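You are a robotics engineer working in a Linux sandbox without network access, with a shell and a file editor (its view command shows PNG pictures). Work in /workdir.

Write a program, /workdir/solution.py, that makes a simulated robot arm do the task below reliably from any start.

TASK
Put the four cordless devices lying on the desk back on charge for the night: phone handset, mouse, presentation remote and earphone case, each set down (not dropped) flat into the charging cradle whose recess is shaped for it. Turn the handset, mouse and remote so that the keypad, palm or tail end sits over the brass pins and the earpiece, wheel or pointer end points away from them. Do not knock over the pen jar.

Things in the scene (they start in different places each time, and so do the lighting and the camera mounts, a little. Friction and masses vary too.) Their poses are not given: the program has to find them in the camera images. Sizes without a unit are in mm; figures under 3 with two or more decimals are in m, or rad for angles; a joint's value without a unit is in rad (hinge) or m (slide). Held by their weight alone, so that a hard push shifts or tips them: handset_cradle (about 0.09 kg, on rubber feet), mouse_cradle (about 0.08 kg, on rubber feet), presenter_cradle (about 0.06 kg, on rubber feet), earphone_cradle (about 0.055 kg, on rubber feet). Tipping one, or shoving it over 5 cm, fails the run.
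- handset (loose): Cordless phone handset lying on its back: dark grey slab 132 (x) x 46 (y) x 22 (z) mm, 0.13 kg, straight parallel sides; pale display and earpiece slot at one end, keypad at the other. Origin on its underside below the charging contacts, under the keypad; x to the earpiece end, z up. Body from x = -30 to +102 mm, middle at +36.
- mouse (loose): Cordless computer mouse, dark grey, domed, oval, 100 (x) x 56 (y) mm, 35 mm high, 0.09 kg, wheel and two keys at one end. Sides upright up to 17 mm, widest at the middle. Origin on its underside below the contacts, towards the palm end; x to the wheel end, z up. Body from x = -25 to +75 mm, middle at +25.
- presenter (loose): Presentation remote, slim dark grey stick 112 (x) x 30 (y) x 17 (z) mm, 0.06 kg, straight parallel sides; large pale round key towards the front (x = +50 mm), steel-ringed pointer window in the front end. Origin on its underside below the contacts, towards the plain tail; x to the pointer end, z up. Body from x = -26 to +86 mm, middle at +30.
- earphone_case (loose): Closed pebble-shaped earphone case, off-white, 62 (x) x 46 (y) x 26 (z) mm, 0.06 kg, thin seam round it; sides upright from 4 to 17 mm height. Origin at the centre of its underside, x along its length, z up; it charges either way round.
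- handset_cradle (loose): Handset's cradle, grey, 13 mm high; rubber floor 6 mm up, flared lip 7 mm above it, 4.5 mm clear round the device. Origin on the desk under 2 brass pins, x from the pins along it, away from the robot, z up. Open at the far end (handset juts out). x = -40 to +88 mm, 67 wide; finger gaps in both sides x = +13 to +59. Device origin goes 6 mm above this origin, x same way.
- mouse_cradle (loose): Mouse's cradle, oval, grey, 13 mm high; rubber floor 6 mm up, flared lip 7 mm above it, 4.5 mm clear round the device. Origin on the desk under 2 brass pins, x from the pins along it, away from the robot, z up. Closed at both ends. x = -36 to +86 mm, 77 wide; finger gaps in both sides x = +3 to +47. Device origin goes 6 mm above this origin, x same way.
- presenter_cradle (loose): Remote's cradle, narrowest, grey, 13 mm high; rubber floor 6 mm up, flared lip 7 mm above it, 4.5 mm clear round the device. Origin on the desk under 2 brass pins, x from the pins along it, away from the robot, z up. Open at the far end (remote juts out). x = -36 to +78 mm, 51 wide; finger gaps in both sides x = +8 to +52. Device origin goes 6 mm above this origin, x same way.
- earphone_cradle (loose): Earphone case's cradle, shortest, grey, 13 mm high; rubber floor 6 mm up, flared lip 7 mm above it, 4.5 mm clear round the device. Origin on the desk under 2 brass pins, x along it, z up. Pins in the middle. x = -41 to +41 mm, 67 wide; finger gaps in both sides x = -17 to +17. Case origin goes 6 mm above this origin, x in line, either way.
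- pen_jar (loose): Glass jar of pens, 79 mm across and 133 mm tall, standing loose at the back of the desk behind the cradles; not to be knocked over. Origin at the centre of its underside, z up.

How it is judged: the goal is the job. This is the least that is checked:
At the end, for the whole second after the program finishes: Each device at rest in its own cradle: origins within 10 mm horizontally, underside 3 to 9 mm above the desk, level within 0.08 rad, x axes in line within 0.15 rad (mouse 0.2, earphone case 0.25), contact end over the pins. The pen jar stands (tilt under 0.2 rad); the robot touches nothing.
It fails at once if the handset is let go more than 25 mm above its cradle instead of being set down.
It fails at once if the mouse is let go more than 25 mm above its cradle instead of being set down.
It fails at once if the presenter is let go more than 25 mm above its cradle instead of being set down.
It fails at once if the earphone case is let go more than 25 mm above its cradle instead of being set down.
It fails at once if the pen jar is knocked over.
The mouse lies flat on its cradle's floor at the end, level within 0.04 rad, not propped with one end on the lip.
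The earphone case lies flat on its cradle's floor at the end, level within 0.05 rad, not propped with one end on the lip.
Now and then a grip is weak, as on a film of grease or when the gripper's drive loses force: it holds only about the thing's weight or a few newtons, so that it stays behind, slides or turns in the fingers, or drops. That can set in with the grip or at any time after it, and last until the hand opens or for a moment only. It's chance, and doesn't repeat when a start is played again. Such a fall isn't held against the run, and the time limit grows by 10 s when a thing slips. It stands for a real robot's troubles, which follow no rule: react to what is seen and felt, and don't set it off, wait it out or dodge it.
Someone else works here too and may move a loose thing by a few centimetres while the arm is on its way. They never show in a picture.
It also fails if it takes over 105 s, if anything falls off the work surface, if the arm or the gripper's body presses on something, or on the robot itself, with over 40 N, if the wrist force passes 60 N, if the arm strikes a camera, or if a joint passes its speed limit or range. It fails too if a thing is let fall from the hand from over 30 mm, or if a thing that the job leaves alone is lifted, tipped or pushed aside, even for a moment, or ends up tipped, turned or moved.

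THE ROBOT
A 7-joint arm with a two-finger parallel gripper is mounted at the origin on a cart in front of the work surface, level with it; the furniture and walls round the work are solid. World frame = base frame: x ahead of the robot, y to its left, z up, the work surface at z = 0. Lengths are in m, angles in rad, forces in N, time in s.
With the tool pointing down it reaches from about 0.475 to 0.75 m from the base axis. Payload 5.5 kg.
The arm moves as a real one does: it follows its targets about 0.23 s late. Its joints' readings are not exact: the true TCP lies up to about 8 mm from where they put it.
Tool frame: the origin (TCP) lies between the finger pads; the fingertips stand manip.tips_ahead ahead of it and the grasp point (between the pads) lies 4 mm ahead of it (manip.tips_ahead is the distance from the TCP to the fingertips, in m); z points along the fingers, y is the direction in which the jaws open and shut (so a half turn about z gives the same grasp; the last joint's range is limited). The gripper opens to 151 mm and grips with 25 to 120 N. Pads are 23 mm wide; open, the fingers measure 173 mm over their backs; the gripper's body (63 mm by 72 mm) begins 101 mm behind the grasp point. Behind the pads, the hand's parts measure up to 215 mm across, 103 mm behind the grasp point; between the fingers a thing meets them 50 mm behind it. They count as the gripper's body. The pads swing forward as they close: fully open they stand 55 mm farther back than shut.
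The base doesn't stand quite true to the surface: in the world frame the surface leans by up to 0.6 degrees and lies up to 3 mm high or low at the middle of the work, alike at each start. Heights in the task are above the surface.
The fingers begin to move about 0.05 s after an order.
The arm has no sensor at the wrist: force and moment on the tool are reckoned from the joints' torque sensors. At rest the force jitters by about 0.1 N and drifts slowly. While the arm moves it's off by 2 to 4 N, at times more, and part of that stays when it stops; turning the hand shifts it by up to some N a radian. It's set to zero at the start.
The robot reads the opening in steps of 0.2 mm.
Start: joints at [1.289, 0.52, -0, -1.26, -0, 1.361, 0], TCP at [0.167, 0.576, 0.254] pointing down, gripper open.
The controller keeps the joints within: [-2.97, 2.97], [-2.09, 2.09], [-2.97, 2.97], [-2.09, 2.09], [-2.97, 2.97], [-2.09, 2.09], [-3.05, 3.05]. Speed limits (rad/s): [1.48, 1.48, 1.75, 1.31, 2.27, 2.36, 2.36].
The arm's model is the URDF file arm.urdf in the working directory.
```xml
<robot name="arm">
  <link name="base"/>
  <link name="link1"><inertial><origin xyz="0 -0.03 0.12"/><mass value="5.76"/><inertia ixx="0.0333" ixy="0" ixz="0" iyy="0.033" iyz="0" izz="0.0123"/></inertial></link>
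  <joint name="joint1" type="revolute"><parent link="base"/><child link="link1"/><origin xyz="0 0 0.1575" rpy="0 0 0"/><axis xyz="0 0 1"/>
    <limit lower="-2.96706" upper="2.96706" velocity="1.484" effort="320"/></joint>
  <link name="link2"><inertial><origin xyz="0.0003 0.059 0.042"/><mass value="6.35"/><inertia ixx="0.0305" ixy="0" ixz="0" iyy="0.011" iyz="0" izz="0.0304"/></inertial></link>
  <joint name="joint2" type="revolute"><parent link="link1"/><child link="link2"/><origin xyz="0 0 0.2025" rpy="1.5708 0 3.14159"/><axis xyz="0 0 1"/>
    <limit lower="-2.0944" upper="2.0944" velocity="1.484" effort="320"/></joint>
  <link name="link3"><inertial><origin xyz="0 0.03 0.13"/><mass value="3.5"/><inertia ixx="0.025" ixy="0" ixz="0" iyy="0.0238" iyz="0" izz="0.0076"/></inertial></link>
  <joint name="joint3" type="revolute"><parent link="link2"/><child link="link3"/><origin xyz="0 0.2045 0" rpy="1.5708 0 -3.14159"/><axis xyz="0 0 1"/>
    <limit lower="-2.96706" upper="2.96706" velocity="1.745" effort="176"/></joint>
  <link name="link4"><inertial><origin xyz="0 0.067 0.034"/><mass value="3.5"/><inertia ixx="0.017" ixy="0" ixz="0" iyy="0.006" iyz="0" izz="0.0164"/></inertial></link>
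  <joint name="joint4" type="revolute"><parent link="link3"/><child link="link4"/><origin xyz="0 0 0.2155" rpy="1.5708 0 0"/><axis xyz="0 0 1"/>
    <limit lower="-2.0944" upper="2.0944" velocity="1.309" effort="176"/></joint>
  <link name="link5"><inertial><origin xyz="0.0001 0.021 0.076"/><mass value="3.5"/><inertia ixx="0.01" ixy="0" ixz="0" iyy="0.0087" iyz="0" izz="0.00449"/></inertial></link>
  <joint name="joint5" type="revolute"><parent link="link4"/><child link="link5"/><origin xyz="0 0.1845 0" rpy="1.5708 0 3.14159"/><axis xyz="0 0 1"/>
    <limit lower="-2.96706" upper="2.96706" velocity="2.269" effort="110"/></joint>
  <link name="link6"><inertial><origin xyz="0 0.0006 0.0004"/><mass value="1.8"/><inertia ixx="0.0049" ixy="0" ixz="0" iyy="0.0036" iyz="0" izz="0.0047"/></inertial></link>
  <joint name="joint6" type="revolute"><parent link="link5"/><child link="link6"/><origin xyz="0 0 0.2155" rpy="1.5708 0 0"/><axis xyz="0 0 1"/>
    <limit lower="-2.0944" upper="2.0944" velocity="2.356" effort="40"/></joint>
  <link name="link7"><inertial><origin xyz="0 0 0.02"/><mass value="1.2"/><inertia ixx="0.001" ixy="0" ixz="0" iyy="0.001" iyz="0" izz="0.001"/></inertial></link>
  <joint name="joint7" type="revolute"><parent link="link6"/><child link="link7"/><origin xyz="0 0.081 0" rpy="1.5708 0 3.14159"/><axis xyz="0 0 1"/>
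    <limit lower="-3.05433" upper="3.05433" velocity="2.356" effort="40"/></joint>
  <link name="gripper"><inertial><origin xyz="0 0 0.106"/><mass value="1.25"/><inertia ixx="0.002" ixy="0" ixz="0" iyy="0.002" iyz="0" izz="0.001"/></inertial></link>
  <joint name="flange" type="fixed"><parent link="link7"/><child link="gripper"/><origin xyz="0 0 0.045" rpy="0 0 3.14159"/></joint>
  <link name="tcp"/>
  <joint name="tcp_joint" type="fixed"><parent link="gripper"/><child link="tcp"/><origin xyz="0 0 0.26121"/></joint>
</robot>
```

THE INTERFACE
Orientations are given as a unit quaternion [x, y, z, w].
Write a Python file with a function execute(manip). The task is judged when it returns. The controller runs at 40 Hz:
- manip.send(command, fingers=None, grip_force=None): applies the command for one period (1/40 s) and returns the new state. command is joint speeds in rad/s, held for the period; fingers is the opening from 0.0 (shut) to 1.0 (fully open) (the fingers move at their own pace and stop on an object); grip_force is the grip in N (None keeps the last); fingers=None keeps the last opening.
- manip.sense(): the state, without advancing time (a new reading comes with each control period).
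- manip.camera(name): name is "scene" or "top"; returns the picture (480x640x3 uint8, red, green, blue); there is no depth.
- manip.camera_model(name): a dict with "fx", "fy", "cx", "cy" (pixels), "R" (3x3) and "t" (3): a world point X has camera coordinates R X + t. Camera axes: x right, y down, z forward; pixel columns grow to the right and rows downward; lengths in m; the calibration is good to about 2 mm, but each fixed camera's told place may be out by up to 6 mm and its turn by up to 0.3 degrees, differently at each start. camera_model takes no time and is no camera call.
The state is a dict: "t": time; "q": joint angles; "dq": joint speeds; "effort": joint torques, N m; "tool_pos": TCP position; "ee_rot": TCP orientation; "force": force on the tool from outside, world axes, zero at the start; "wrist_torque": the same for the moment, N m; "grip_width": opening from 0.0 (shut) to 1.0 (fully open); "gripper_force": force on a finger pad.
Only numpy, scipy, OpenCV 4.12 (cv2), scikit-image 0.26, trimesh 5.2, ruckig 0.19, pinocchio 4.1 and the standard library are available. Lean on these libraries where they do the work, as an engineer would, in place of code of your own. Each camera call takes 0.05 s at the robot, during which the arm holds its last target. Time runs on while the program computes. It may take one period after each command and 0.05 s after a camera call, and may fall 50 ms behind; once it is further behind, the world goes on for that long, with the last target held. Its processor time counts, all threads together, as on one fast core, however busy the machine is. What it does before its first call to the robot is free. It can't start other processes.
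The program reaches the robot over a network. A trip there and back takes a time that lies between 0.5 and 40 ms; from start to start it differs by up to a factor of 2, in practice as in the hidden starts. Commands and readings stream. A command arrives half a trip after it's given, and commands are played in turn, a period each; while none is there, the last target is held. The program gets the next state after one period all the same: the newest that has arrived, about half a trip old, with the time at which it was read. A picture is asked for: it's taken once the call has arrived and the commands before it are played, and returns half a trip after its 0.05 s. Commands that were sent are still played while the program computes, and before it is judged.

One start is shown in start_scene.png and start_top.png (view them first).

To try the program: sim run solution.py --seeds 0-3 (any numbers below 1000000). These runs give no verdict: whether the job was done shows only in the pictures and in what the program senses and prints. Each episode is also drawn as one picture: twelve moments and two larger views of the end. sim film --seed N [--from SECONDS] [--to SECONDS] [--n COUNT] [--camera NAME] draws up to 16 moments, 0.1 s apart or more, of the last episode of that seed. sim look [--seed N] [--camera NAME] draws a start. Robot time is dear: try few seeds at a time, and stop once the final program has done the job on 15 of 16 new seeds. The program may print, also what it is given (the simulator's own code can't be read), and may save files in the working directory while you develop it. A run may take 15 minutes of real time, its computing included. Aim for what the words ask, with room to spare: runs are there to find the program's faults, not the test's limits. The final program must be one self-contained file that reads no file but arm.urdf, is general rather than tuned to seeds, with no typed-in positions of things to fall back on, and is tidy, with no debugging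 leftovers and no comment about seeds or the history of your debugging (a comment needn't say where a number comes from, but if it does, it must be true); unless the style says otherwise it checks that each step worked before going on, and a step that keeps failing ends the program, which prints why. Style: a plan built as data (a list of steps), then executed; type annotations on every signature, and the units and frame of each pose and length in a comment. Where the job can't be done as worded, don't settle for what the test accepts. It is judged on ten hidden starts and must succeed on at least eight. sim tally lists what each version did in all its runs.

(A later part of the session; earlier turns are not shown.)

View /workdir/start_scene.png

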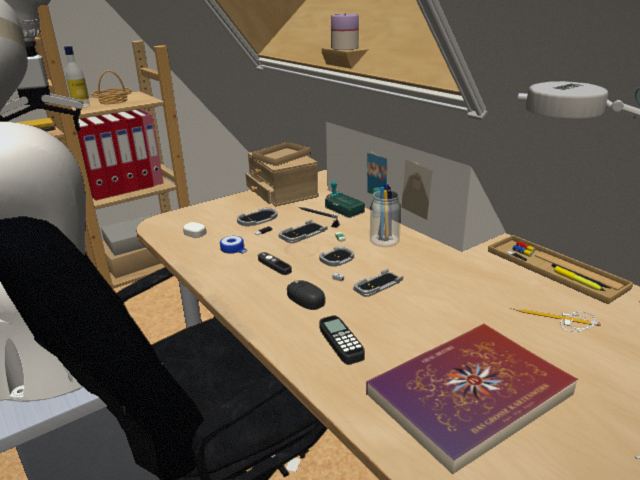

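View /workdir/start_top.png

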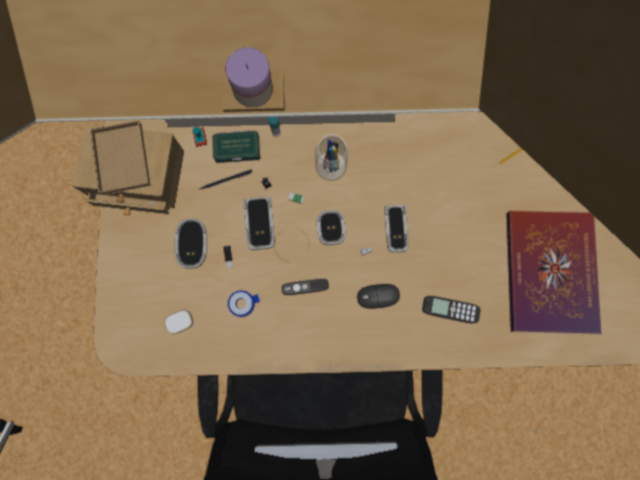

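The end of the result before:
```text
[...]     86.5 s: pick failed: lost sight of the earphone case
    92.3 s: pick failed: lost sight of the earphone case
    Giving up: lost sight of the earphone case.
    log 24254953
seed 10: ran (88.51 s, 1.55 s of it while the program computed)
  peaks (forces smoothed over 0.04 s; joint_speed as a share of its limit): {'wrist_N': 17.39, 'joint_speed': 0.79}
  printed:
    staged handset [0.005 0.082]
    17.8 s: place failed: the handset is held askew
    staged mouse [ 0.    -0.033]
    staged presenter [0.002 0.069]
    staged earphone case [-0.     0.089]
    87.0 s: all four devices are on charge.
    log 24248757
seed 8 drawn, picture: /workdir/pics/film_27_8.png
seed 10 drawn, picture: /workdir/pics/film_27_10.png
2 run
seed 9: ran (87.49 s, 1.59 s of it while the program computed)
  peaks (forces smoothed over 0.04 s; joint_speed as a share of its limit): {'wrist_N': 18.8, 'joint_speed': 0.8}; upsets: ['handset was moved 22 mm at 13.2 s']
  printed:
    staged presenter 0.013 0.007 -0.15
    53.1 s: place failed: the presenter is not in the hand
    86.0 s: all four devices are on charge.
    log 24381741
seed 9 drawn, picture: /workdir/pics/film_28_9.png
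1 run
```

```bash
cd /workdir; wc solution.py; sed -n '/pick handset/,$p' data/r24254953.txt | grep -v 'follow_cradle\|find_stray\|search'; sed -n '/pick handset/,/set_aside/p' data/r24248757.txt;  sed -n '/relocate/,/confirm/p' data/r24381741.txt | head -40
```

```text
 1237  7370 60498 solution.py
 11.29 pick handset
 14.25    fit follow<pick pic 6 m 39 a 0 d [  8. -10.   0.] [ 0.    -0.    -0.019]
 14.25    fit follow<pick pic 6 m 39 a 0 d [-1.5  1.  -0. ] [ 0.    0.   -0.02]
 15.19    fit follow<pick pic 7 m 39 a 0 d [-0.1  0.  -0. ] [ 0.     0.    -0.001]
 17.03    touch tips 0.5 w 64.0 doubt 0.8
 17.06    fit learn_contact<reach_to_desk pic 8 m 17 a 0 d [ 2.2 -0.3  0. ] [-0. -0.  0.]
 19.07    fit measure_grip<w pic 9 m 22 a 0 d [ 3.1  0.3 -0. ] [-0.     0.002 -0.007]
 19.07    fit measure_grip<w pic 9 m 22 a 0 d [ 1.6  0.  -0.5] [ 0.022 -0.004  0.   ]
 19.07    grip [  6.    0.3 -25.4] [-0.002  0.213 -0.008] w 43.0 F 30.9
 19.07 TRUE [  6.    0.3 -25.4] [-0.002  0.213 -0.008]
 19.07 place handset
 21.21    fit measure_grip<w pic 10 m 36 a 0 d [ 9.1 -0.4 -0.7] [-0.    -0.006  0.017]
 21.21    fit measure_grip<w pic 10 m 37 a 0 d [ 2.3 -0.  -1.7] [-0.082 -0.005  0.   ]
 21.21    grip [  5.6  -0.4 -25.3] [0.004 0.244 0.018] w 43.0 F 31.0
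 22.77    fit measure_grip<w pic 11 m 18 a 0 d [ 0.8 -0.1 -1. ] [-0.    -0.007  0.008]
 22.77    fit measure_grip<w pic 11 m 18 a 0 d [ 0.4  0.  -0.4] [-0.036 -0.001  0.002]
 22.77    grip [  6.1  -0.6 -26.6] [0.006 0.237 0.026] w 43.0 F 31.0
 24.92    touch tips 9.6 w 43.0 doubt 0.5 (array([-0.1,  0. ,  6.4]), array([-0.,  0., -0.]))
 24.92 let_go handset
 26.32    fit lies_in_cradle<place pic 12 m 27 a 0 d [-0.6  0.  -0. ] [ 0.  0. -0.]
 26.32 pick mouse
 29.21    fit follow<pick pic 13 m 71 a 0 d [ 0.8  0.  -0. ] [ 0.     0.    -0.001]
 31.52    touch tips -0.8 w 74.0 doubt 1.8
 31.55    fit learn_contact<reach_to_desk pic 14 m 35 a 0 d [ 1.9  0.5 -0. ] [-0.  0.  0.]
 33.57    fit measure_grip<w pic 15 m 30 a 0 d [ 0.9  0.2 -0.2] [-0.     0.001 -0.001]
 33.57    fit measure_grip<w pic 15 m 30 a 0 d [-0.4  0.  -0.7] [-0.008  0.025  0.   ]
 33.57    grip [  2.7   0.2 -20.9] [-0.     0.066 -0.001] w 53.3 F 31.5
 33.57 TRUE [  2.7   0.2 -20.9] [-0.     0.066 -0.001]
 33.57 place mouse
 33.57 set_aside mouse
 37.41    touch tips 7.2 w 53.3 doubt 0.4 (array([-204. , -591.6,    8.8]), array([ 0.  , -0.  ,  1.43]))
 37.41 let_go mouse
 38.33 relocate mouse
 41.26    fit lies_in_cradle<on_charge pic 17 m 1 a 17 d [-6.7 -5.6 -0. ] [-0.     0.     0.025]
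 41.26 pick mouse
 44.58    fit follow<pick pic 18 m 65 a 0 d [ 1.1 -0.  -0. ] [ 0.     0.    -0.003]
 46.42    touch tips -0.2 w 74.0 doubt 0.4
 46.45    fit learn_contact<reach_to_desk pic 19 m 31 a 0 d [ 0.6 -0.2 -0. ] [ 0. -0.  0.]
 48.47    fit measure_grip<w pic 20 m 35 a 0 d [ 1.6  0.3 -0.8] [-0.001  0.    -0.006]
 48.47    fit measure_grip<w pic 20 m 35 a 0 d [-1.  -0.   0.1] [-0.037  0.025 -0.002]
 48.47    grip [ -1.9   0.3 -23.1] [-0.002  0.25  -0.006] w 53.3 F 27.6
 48.47 place mouse
 51.83    fit measure_grip<w pic 21 m 21 a 0 d [0.  0.1 1.1] [-0.     0.003 -0.001]
 51.83    fit measure_grip<w pic 21 m 21 a 0 d [ 0.1 -0.  -0.3] [-0.029  0.001  0.   ]
 51.83    grip [ -1.6   0.4 -22.1] [-0.003  0.253 -0.007] w 53.3 F 27.5
 53.48    fit measure_grip<w pic 22 m 7 a 0 d [-0.1 -0.  -0.1] [-0. -0.  0.]
 53.48    fit measure_grip<w pic 22 m 7 a 0 d [-0.1  0.  -0.3] [-0.    -0.001  0.   ]
 53.48    grip [ -1.6   0.4 -22.1] [-0.003  0.253 -0.007] w 53.3 F 27.5
 55.34    touch tips 10.2 w 53.5 doubt 0.4 (array([-0.1, -0. ,  8.1]), array([-0.001,  0.   , -0.   ]))
 55.34 let_go mouse
 56.72    fit lies_in_cradle<place pic 23 m 14 a 0 d [-1.3 -1.2 -0. ] [-0.    -0.     0.009]
 56.72 pick presenter
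 60.21    fit follow<pick pic 24 m 42 a 0 d [ 0.5  0.3 -0. ] [ 0.     0.    -0.004]
 62.02    touch tips -0.0 w 48.0 doubt 0.4
 62.04    fit learn_contact<reach_to_desk pic 25 m 24 a 0 d [ 0.4 -0.8 -0. ] [ 0.  0. -0.]
 63.98    fit measure_grip<w pic 26 m 16 a 0 d [1.4 0.3 0.2] [-0.     0.002 -0.006]
 63.98    fit measure_grip<w pic 26 m 16 a 0 d [ 1.5  0.  -0.5] [ 0.003 -0.002 -0.001]
 63.98    grip [ -3.6   0.3 -26.7] [-0.003  0.393 -0.007] w 26.4 F 30.2
 63.98 TRUE [ -3.6   0.3 -26.7] [-0.003  0.393 -0.007]
 63.98 place presenter
 66.85    fit measure_grip<w pic 27 m 28 a 9 d [ 2.7 -0.2 -1.1] [-0.     0.037 -0.018]
 66.85    fit measure_grip<w pic 27 m 47 a 0 d [ 1.   0.  -0.6] [-0.064  0.043  0.009]
 66.85    grip [ -3.3   0.  -28.5] [-0.06   0.413  0.01 ] w 26.4 F 30.2
 68.32    fit measure_grip<w pic 28 m 23 a 0 d [-0.7 -0.  -0.4] [-0.    -0.     0.002]
 68.32    fit measure_grip<w pic 28 m 23 a 0 d [-0.   0.  -0.1] [-0.003  0.     0.001]
 68.32    grip [ -4.1  -0.  -28.6] [-0.059  0.413  0.013] w 26.4 F 30.2
 70.75    touch tips 9.1 w 26.4 doubt 0.3 (array([-0.1,  0.1,  5. ]), array([-0.064,  0.002, -0.028]))
 70.75 let_go presenter
 72.17    fit lies_in_cradle<place pic 29 m 19 a 0 d [-1.4 -1.2 -0. ] [-0.     0.    -0.032]
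 72.17 pick earphone case
 74.52    fit follow<pick pic 30 m 0 a 41 d [0. 0. 0.] [ 0. -0.  0.]
 74.52    fit follow<pick pic 30 m 0 a 25 d [0. 0. 0.] [ 0. -0.  0.]
 74.52 set_aside earphone case
 74.81 relocate earphone case
 76.91    fit lies_in_cradle<on_charge pic 32 m 8 a 6 d [ -8.6 -11.1  -0. ] [-0.     0.    -0.063]
 76.91 pick earphone case
 80.14    fit follow<pick pic 33 m 3 a 0 d [0.6 0.9 0. ] [-0.    -0.    -0.001]
 80.14    fit follow<pick pic 33 m 4 a 0 d [0.8 1.6 0. ] [ 0.    -0.     0.035]
 80.14 set_aside earphone case
 80.43 relocate earphone case
 83.31    fit lies_in_cradle<on_charge pic 35 m 9 a 6 d [ -8.7 -11.   -0. ] [-0.     0.    -0.066]
 83.31 pick earphone case
 86.54    fit follow<pick pic 36 m 4 a 0 d [1.2 0.8 0. ] [-0.    -0.    -0.003]
 86.54    fit follow<pick pic 36 m 3 a 0 d [ 1.4 -0.2  0. ] [-0.    -0.     0.001]
 86.54 set_aside earphone case
 86.83 relocate earphone case
 89.71    fit lies_in_cradle<on_charge pic 38 m 10 a 6 d [ -8.9 -10.9  -0. ] [-0.     0.    -0.064]
 89.71 pick earphone case
 92.33    fit follow<pick pic 39 m 2 a 0 d [1.  0.4 0. ] [-0. -0. -0.]
 92.33    fit follow<pick pic 39 m 4 a 0 d [-2.5  1.8 -0. ] [ 0.    -0.     0.013]
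 11.23 pick handset
 13.97    fit follow<pick pic 6 m 62 a 0 d [ 0.8  0.1 -0. ] [0. 0. 0.]
 15.81    touch tips 0.4 w 64.0 doubt 0.8
 15.83    fit learn_contact<reach_to_desk pic 7 m 28 a 0 d [2.1 0.7 0. ] [ 0.  0. -0.]
 17.82    fit measure_grip<w pic 8 m 24 a 0 d [ 0.5 -0.   0.4] [0.    0.002 0.001]
 17.82    fit measure_grip<w pic 8 m 24 a 0 d [ 0.1 -0.  -0.2] [0.005 0.003 0.001]
 17.82    grip [ -5.5  -0.  -22.1] [0.    0.17  0.001] w 43.2 F 30.9
 17.82 TRUE [ -5.5  -0.  -22.1] [0.    0.17  0.001]
 17.82 place handset
 17.82 set_aside handset
 24.36 pick handset
 26.88    fit follow<pick pic 11 m 63 a 0 d [ 0.8  0.2 -0. ] [ 0.  0. -0.]
 28.67    touch tips 0.0 w 64.0 doubt 0.3
 28.69    fit learn_contact<reach_to_desk pic 12 m 26 a 0 d [ 0.7  0.3 -0. ] [ 0.  0. -0.]
 30.68    fit measure_grip<w pic 13 m 24 a 0 d [0.7 0.1 0.3] [-0.     0.002 -0.   ]
 30.68    fit measure_grip<w pic 13 m 24 a 0 d [ 0.3  0.  -0.3] [0.003 0.003 0.001]
 30.68    grip [ -2.7   0.1 -23.5] [-0.     0.252 -0.   ] w 43.0 F 30.9
 30.68 place handset
 33.07    fit measure_grip<w pic 14 m 42 a 0 d [ 1.4 -0.1 -1.4] [-0.001  0.007  0.003]
 33.07    fit measure_grip<w pic 14 m 42 a 0 d [ 0.1  0.  -1. ] [-0.043  0.014  0.003]
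 33.07    grip [ -1.7  -0.1 -25.2] [0.    0.259 0.002] w 43.0 F 30.9
 33.07    fit follow<follow_cradle pic 14 m 79 a 0 d [-0.1  0.1 -0. ] [0.    0.    0.008]
 34.62    fit measure_grip<w pic 15 m 17 a 0 d [-1.  -0.  -0.7] [-0.    -0.003  0.008]
 34.62    fit measure_grip<w pic 15 m 17 a 0 d [-0.6  0.  -0.1] [ 0.047 -0.008  0.005]
 34.62    grip [ -2.8  -0.1 -25.6] [0.002 0.256 0.01 ] w 43.0 F 30.9
 34.62    fit follow<follow_cradle pic 15 m 48 a 0 d [-0.2  0.  -0. ] [0.    0.    0.004]
 36.72    touch tips 10.5 w 43.0 doubt 0.5 (array([-0.2,  0.1,  6.3]), array([-0.001,  0.   , -0.   ]))
 36.72 let_go handset
 38.09    fit follow<follow_cradle pic 16 m 45 a 0 d [ 0.  0. -0.] [0.    0.    0.002]
 38.09    fit lies_in_cradle<place pic 16 m 28 a 0 d [-1.3 -0.  -0. ] [0.    0.    0.011]
 38.09 pick mouse
 42.01    fit follow<pick pic 17 m 55 a 0 d [ 1.2 -0.3 -0. ] [ 0.     0.    -0.005]
 43.80    touch tips 0.1 w 74.0 doubt 0.3
 43.83    fit learn_contact<reach_to_desk pic 18 m 20 a 0 d [1.6 1.  0. ] [ 0. -0.  0.]
 45.84    fit measure_grip<w pic 19 m 24 a 0 d [ 0.8  0.1 -0. ] [-0.     0.001  0.   ]
 45.84    fit measure_grip<w pic 19 m 24 a 0 d [ 0.1  0.  -0.1] [-0.002  0.002  0.   ]
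 45.84    grip [ -3.6   0.1 -22.2] [-0.     0.284  0.   ] w 53.3 F 31.5
 45.84 TRUE [ -3.6   0.1 -22.2] [-0.     0.284  0.   ]
 45.84 place mouse
 47.91    fit measure_grip<w pic 20 m 21 a 0 d [ 0.6 -0.1 -1. ] [0.    0.005 0.003]
 47.91    fit measure_grip<w pic 20 m 23 a 0 d [-0.8  0.  -1.7] [0.023 0.047 0.003]
 47.91    grip [ -2.7  -0.1 -20.3] [0.001 0.255 0.003] w 53.3 F 31.5
 47.91    fit follow<follow_cradle pic 20 m 70 a 0 d [-0.2 -0.4  0. ] [ 0.   -0.   -0.01]
 49.50    fit measure_grip<w pic 21 m 8 a 0 d [-0.2 -0.1 -0.6] [ 0.    -0.001  0.004]
 49.50    fit measure_grip<w pic 21 m 9 a 0 d [-1.   0.  -1.8] [0.017 0.031 0.001]
 49.50    grip [ -2.7  -0.1 -20.3] [0.001 0.255 0.003] w 53.3 F 31.5
 49.50    fit follow<follow_cradle pic 21 m 59 a 0 d [-0.1  0.   0. ] [ 0.    -0.    -0.002]
 50.98    touch tips 11.2 w 53.3 doubt 0.3 (array([-0. ,  0.1, 10.6]), array([0., 0., 0.]))
 52.11    fit measure_grip<w pic 22 m 22 a 0 d [ 0.2 -0.  -0.2] [0.    0.005 0.002]
 52.11    fit measure_grip<w pic 22 m 22 a 0 d [-0.9  0.  -1.1] [0.026 0.047 0.002]
 52.11    grip [ -2.6  -0.2 -20.5] [0.002 0.26  0.006] w 53.3 F 31.5
 52.11    fit follow<follow_cradle pic 22 m 70 a 0 d [ 0.1 -0.1  0. ] [ 0.    -0.    -0.001]
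 53.73    fit measure_grip<w pic 23 m 8 a 0 d [-0.2 -0.  -0.5] [ 0.    -0.001  0.004]
 53.73    fit measure_grip<w pic 23 m 9 a 0 d [-1.   0.  -1.6] [0.014 0.041 0.001]
 53.73    grip [ -2.6  -0.2 -20.5] [0.002 0.26  0.006] w 53.3 F 31.5
 53.73    fit follow<follow_cradle pic 23 m 59 a 0 d [-0.1  0.   0. ] [ 0.    -0.    -0.001]
 55.28    touch tips 10.8 w 53.3 doubt 0.3 (array([-0. ,  0.1, 10.1]), array([0., 0., 0.]))
 55.28 let_go mouse
 56.66    fit follow<follow_cradle pic 24 m 60 a 0 d [ 0. -0.  0.] [ 0. -0. -0.]
 56.66    fit lies_in_cradle<place pic 24 m 16 a 0 d [0.3 0.4 0. ] [ 0.     0.    -0.008]
 56.66 pick presenter
 59.23    fit follow<pick pic 25 m 70 a 0 d [ 0.5 -0.  -0. ] [ 0.     0.    -0.002]
 61.37    touch tips -1.5 w 48.0 doubt 1.0
 61.39    fit learn_contact<reach_to_desk pic 26 m 36 a 0 d [ 0.2  0.2 -0. ] [-0.  0.  0.]
 63.36    fit measure_grip<w pic 27 m 34 a 0 d [ 0.8  0.1 -0.2] [ 0.     0.    -0.002]
 63.36    fit measure_grip<w pic 27 m 33 a 0 d [ 0.4  0.  -0.4] [ 0.026 -0.001 -0.   ]
 63.36    grip [ -2.9   0.1 -25.2] [-0.     0.181 -0.002] w 26.8 F 30.1
 63.36 TRUE [ -2.9   0.1 -25.2] [-0.     0.181 -0.002]
 63.36 place presenter
 66.17    fit measure_grip<w pic 28 m 30 a 0 d [-0.6 -0.4 -3.3] [ 0.    -0.019  0.01 ]
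 66.17    fit measure_grip<w pic 28 m 31 a 0 d [ 0.7  0.  -0.9] [-0.043 -0.013  0.003]
 66.17    grip [ -4.4  -0.4 -25.2] [0.003 0.231 0.011] w 26.8 F 30.2
 66.17    fit follow<follow_cradle pic 28 m 72 a 0 d [ 0.1 -0.1  0. ] [-0.    -0.     0.002]
 67.72    fit measure_grip<w pic 29 m 18 a 0 d [ 0.2 -0.1 -1. ] [-0.    -0.007  0.006]
 67.72    fit measure_grip<w pic 29 m 17 a 0 d [ 0.2 -0.  -0.3] [-0.045 -0.009  0.   ]
 67.72    grip [ -4.4  -0.5 -26.2] [0.004 0.223 0.016] w 26.8 F 30.2
 67.72    fit follow<follow_cradle pic 29 m 45 a 0 d [-0.1  0.1  0. ] [ 0.    -0.     0.001]
 69.98    touch tips 9.3 w 26.8 doubt 0.4 (array([0.1, 0.1, 5.7]), array([ 0., -0.,  0.]))
 69.98 let_go presenter
 71.38    fit follow<follow_cradle pic 30 m 44 a 0 d [-0.1 -0.   0. ] [ 0.    -0.    -0.001]
 71.38    fit lies_in_cradle<place pic 30 m 15 a 0 d [-0.8 -0.6 -0. ] [-0.     0.    -0.004]
 71.38 pick earphone case
 73.42    fit follow<pick pic 31 m 42 a 0 d [ 0.   0.3 -0. ] [ 0.    -0.    -0.009]
 75.18    touch tips 0.1 w 64.0 doubt 0.3
 75.21    fit learn_contact<reach_to_desk pic 32 m 24 a 0 d [ 1.   0.4 -0. ] [-0.  0.  0.]
 77.19    fit measure_grip<w pic 33 m 12 a 0 d [ 1.   0.1 -0.3] [-0. -0. -0.]
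 77.19    fit measure_grip<w pic 33 m 11 a 0 d [0.4 0.  0.2] [-0.017 -0.013  0.   ]
 77.19    grip [ -0.2   0.1 -23.6] [-0.    0.16 -0.  ] w 43.8 F 30.7
 77.19 TRUE [ -0.2   0.1 -23.6] [-0.    0.16 -0.  ]
 77.19 place earphone case
 79.81    fit measure_grip<w pic 34 m 16 a 0 d [ 2.9 -0.3 -2.4] [ 0.    -0.003  0.001]
 79.81    fit measure_grip<w pic 34 m 16 a 0 d [ 1.4 -0.  -1.2] [-0.042 -0.042  0.001]
 79.81    grip [ -0.8  -0.3 -23.6] [0.    0.247 0.001] w 43.8 F 30.7
 79.81    fit follow<follow_cradle pic 34 m 56 a 0 d [0.  0.1 0. ] [ 0.    -0.     0.004]
 81.38    fit measure_grip<w pic 35 m 8 a 0 d [ 0.3 -0.  -0.4] [ 0.  0. -0.]
 81.38    fit measure_grip<w pic 35 m 8 a 0 d [ 0.7 -0.  -1.3] [ 0.004 -0.041 -0.   ]
 81.38    grip [ -0.8  -0.3 -23.6] [0.    0.247 0.001] w 43.8 F 30.7
 81.38    fit follow<follow_cradle pic 35 m 37 a 0 d [-0.2 -0.6 -0. ] [0.    0.    0.001]
 83.29    touch tips 9.7 w 43.8 doubt 0.3 (array([0. , 0.1, 7.8]), array([ 0., -0.,  0.]))
 83.29 let_go earphone case
 84.67    fit follow<follow_cradle pic 36 m 37 a 0 d [-0. -0.  0.] [0.    0.    0.001]
 84.67    fit lies_in_cradle<place pic 36 m 11 a 0 d [ 1.  -0.3  0. ] [0.    0.    0.006]
 84.67 confirm handset
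 86.48    fit follow<follow_cradle pic 38 m 180 a 1 d [ 0.3 -0.1 -0. ] [ 0.    -0.    -0.014]
 86.48    fit lies_in_cradle<on_charge pic 38 m 54 a 0 d [-2.4 -0.7  0. ] [ 0.    -0.     0.003]
 86.48 confirm mouse
 86.66    fit follow<follow_cradle pic 40 m 208 a 0 d [ 0.2  0.4 -0. ] [ 0.    -0.     0.013]
 86.66    fit lies_in_cradle<on_charge pic 40 m 29 a 0 d [-0.2 -0.3 -0. ] [ 0.    0.   -0.03]
 86.66 confirm presenter
 86.83    fit follow<follow_cradle pic 42 m 158 a 1 d [-0.1  0.  -0. ] [ 0.    -0.    -0.002]
 86.83    fit lies_in_cradle<on_charge pic 42 m 28 a 0 d [-1.  -0.6 -0. ] [-0.     0.    -0.012]
 86.83 confirm earphone case
 87.01    fit follow<follow_cradle pic 44 m 149 a 0 d [ 0.2  0.5 -0. ] [ 0.    -0.    -0.005]
 87.01    fit lies_in_cradle<on_charge pic 44 m 17 a 0 d [ 0.9 -0.7 -0. ] [0.    0.    0.011]
 53.54 relocate presenter
 55.32    fit follow<follow_cradle pic 25 m 155 a 0 d [-0.  -0.2 -0. ] [ 0.    -0.    -0.002]
 55.32    fit lies_in_cradle<on_charge pic 25 m 22 a 0 d [10.5  5.5  0. ] [ 0.     0.    -0.126]
 55.32    fit find_stray<relocate pic 25 m 40 a 0 d [9.5 4.3 4.8] [ 0.125  0.052 -0.092]
 55.32    fit find_stray<relocate pic 25 m 40 a 0 d [-0.3 -1.9  0.9] [0.112 0.051 0.058]
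 55.32    fit find_stray<relocate pic 25 m 41 a 0 d [ 0.1 -1.3  4.4] [0.142 0.05  0.014]
 55.32    fit find_stray<relocate pic 25 m 0 a 89 d [0. 0. 0.] [ 0. -0.  0.]
 55.32    fit find_stray<relocate pic 25 m 0 a 69 d [0. 0. 0.] [ 0. -0.  0.]
 55.32    fit find_stray<relocate pic 25 m 25 a 27 d [ 4. 13.  0.] [ 0.    -0.    -0.303]
 55.32    fit find_stray<relocate pic 25 m 0 a 102 d [0. 0. 0.] [ 0. -0.  0.]
 55.32    fit find_stray<relocate pic 25 m 0 a 74 d [0. 0. 0.] [ 0. -0.  0.]
 55.32 pick presenter
 57.53    fit follow<pick pic 26 m 21 a 0 d [ 0.2 -0.  -0. ] [ 0.  0. -0.]
 57.53 reach_among_things presenter 
 60.62    touch none
 62.08    fit measure_grip<w pic 27 m 25 a 0 d [ 3.  -0.4 -3.3] [ 0.    -0.012  0.008]
 62.08    fit measure_grip<w pic 27 m 25 a 0 d [ 0.9 -0.   0.5] [ 0.027 -0.023 -0.   ]
 62.08    grip [ -1.9  -0.4 -31.6] [0.003 0.288 0.008] w 26.4 F 30.1
 62.08 place presenter
 63.02    fit measure_grip<w pic 28 m 26 a 0 d [ 0.2 -0.  -0.2] [ 0.    -0.002  0.001]
 63.02    fit measure_grip<w pic 28 m 27 a 0 d [0.1 0.  0.6] [ 0.022 -0.014 -0.   ]
 63.02    grip [ -1.8  -0.4 -31.8] [0.003 0.286 0.009] w 26.4 F 30.1
 63.02    fit follow<follow_cradle pic 28 m 69 a 0 d [0.2 0.4 0. ] [ 0. -0.  0.]
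 64.63    fit measure_grip<w pic 29 m 11 a 0 d [-0.7  0.  -0. ] [-0.    -0.003  0.004]
 64.63    fit measure_grip<w pic 29 m 12 a 0 d [-0.3  0.   0.3] [ 0.015 -0.011  0.003]
 64.63    grip [ -2.5  -0.4 -31.6] [0.004 0.282 0.014] w 26.4 F 30.1
 64.63    fit follow<follow_cradle pic 29 m 40 a 0 d [-0.5 -0.1  0. ] [ 0.    -0.     0.005]
 66.78    touch tips 14.0 w 26.4 doubt 0.6 (array([0.1, 0.1, 6.3]), array([ 0.001, -0.   ,  0.   ]))
 66.78 let_go presenter
 68.17    fit follow<follow_cradle pic 30 m 37 a 0 d [-0.3 -0.2  0. ] [ 0.    -0.    -0.002]
 68.17    fit lies_in_cradle<place pic 30 m 18 a 0 d [-0.7 -0.  -0. ] [-0.    -0.     0.017]
 68.17 pick earphone case
 72.19    fit follow<pick pic 31 m 45 a 0 d [0.5 0.2 0. ] [-0.     0.    -0.003]
 74.01    touch tips -0.0 w 64.0 doubt 0.4
 74.03    fit learn_contact<reach_to_desk pic 32 m 25 a 0 d [1.4 0.6 0. ] [-0.  0.  0.]
 76.02    fit measure_grip<w pic 33 m 13 a 0 d [ 0.1 -0.   0.1] [ 0.  0. -0.]
 76.02    fit measure_grip<w pic 33 m 13 a 0 d [0.2 0.  0.1] [ 0.004 -0.006 -0.   ]
 76.02    grip [ -3.3  -0.  -23.6] [ 0.    0.25 -0.  ] w 43.8 F 30.8
 76.02 place earphone case
 78.41    fit measure_grip<w pic 34 m 12 a 0 d [ 1.2 -0.1 -0.5] [ 0. -0.  0.]
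```

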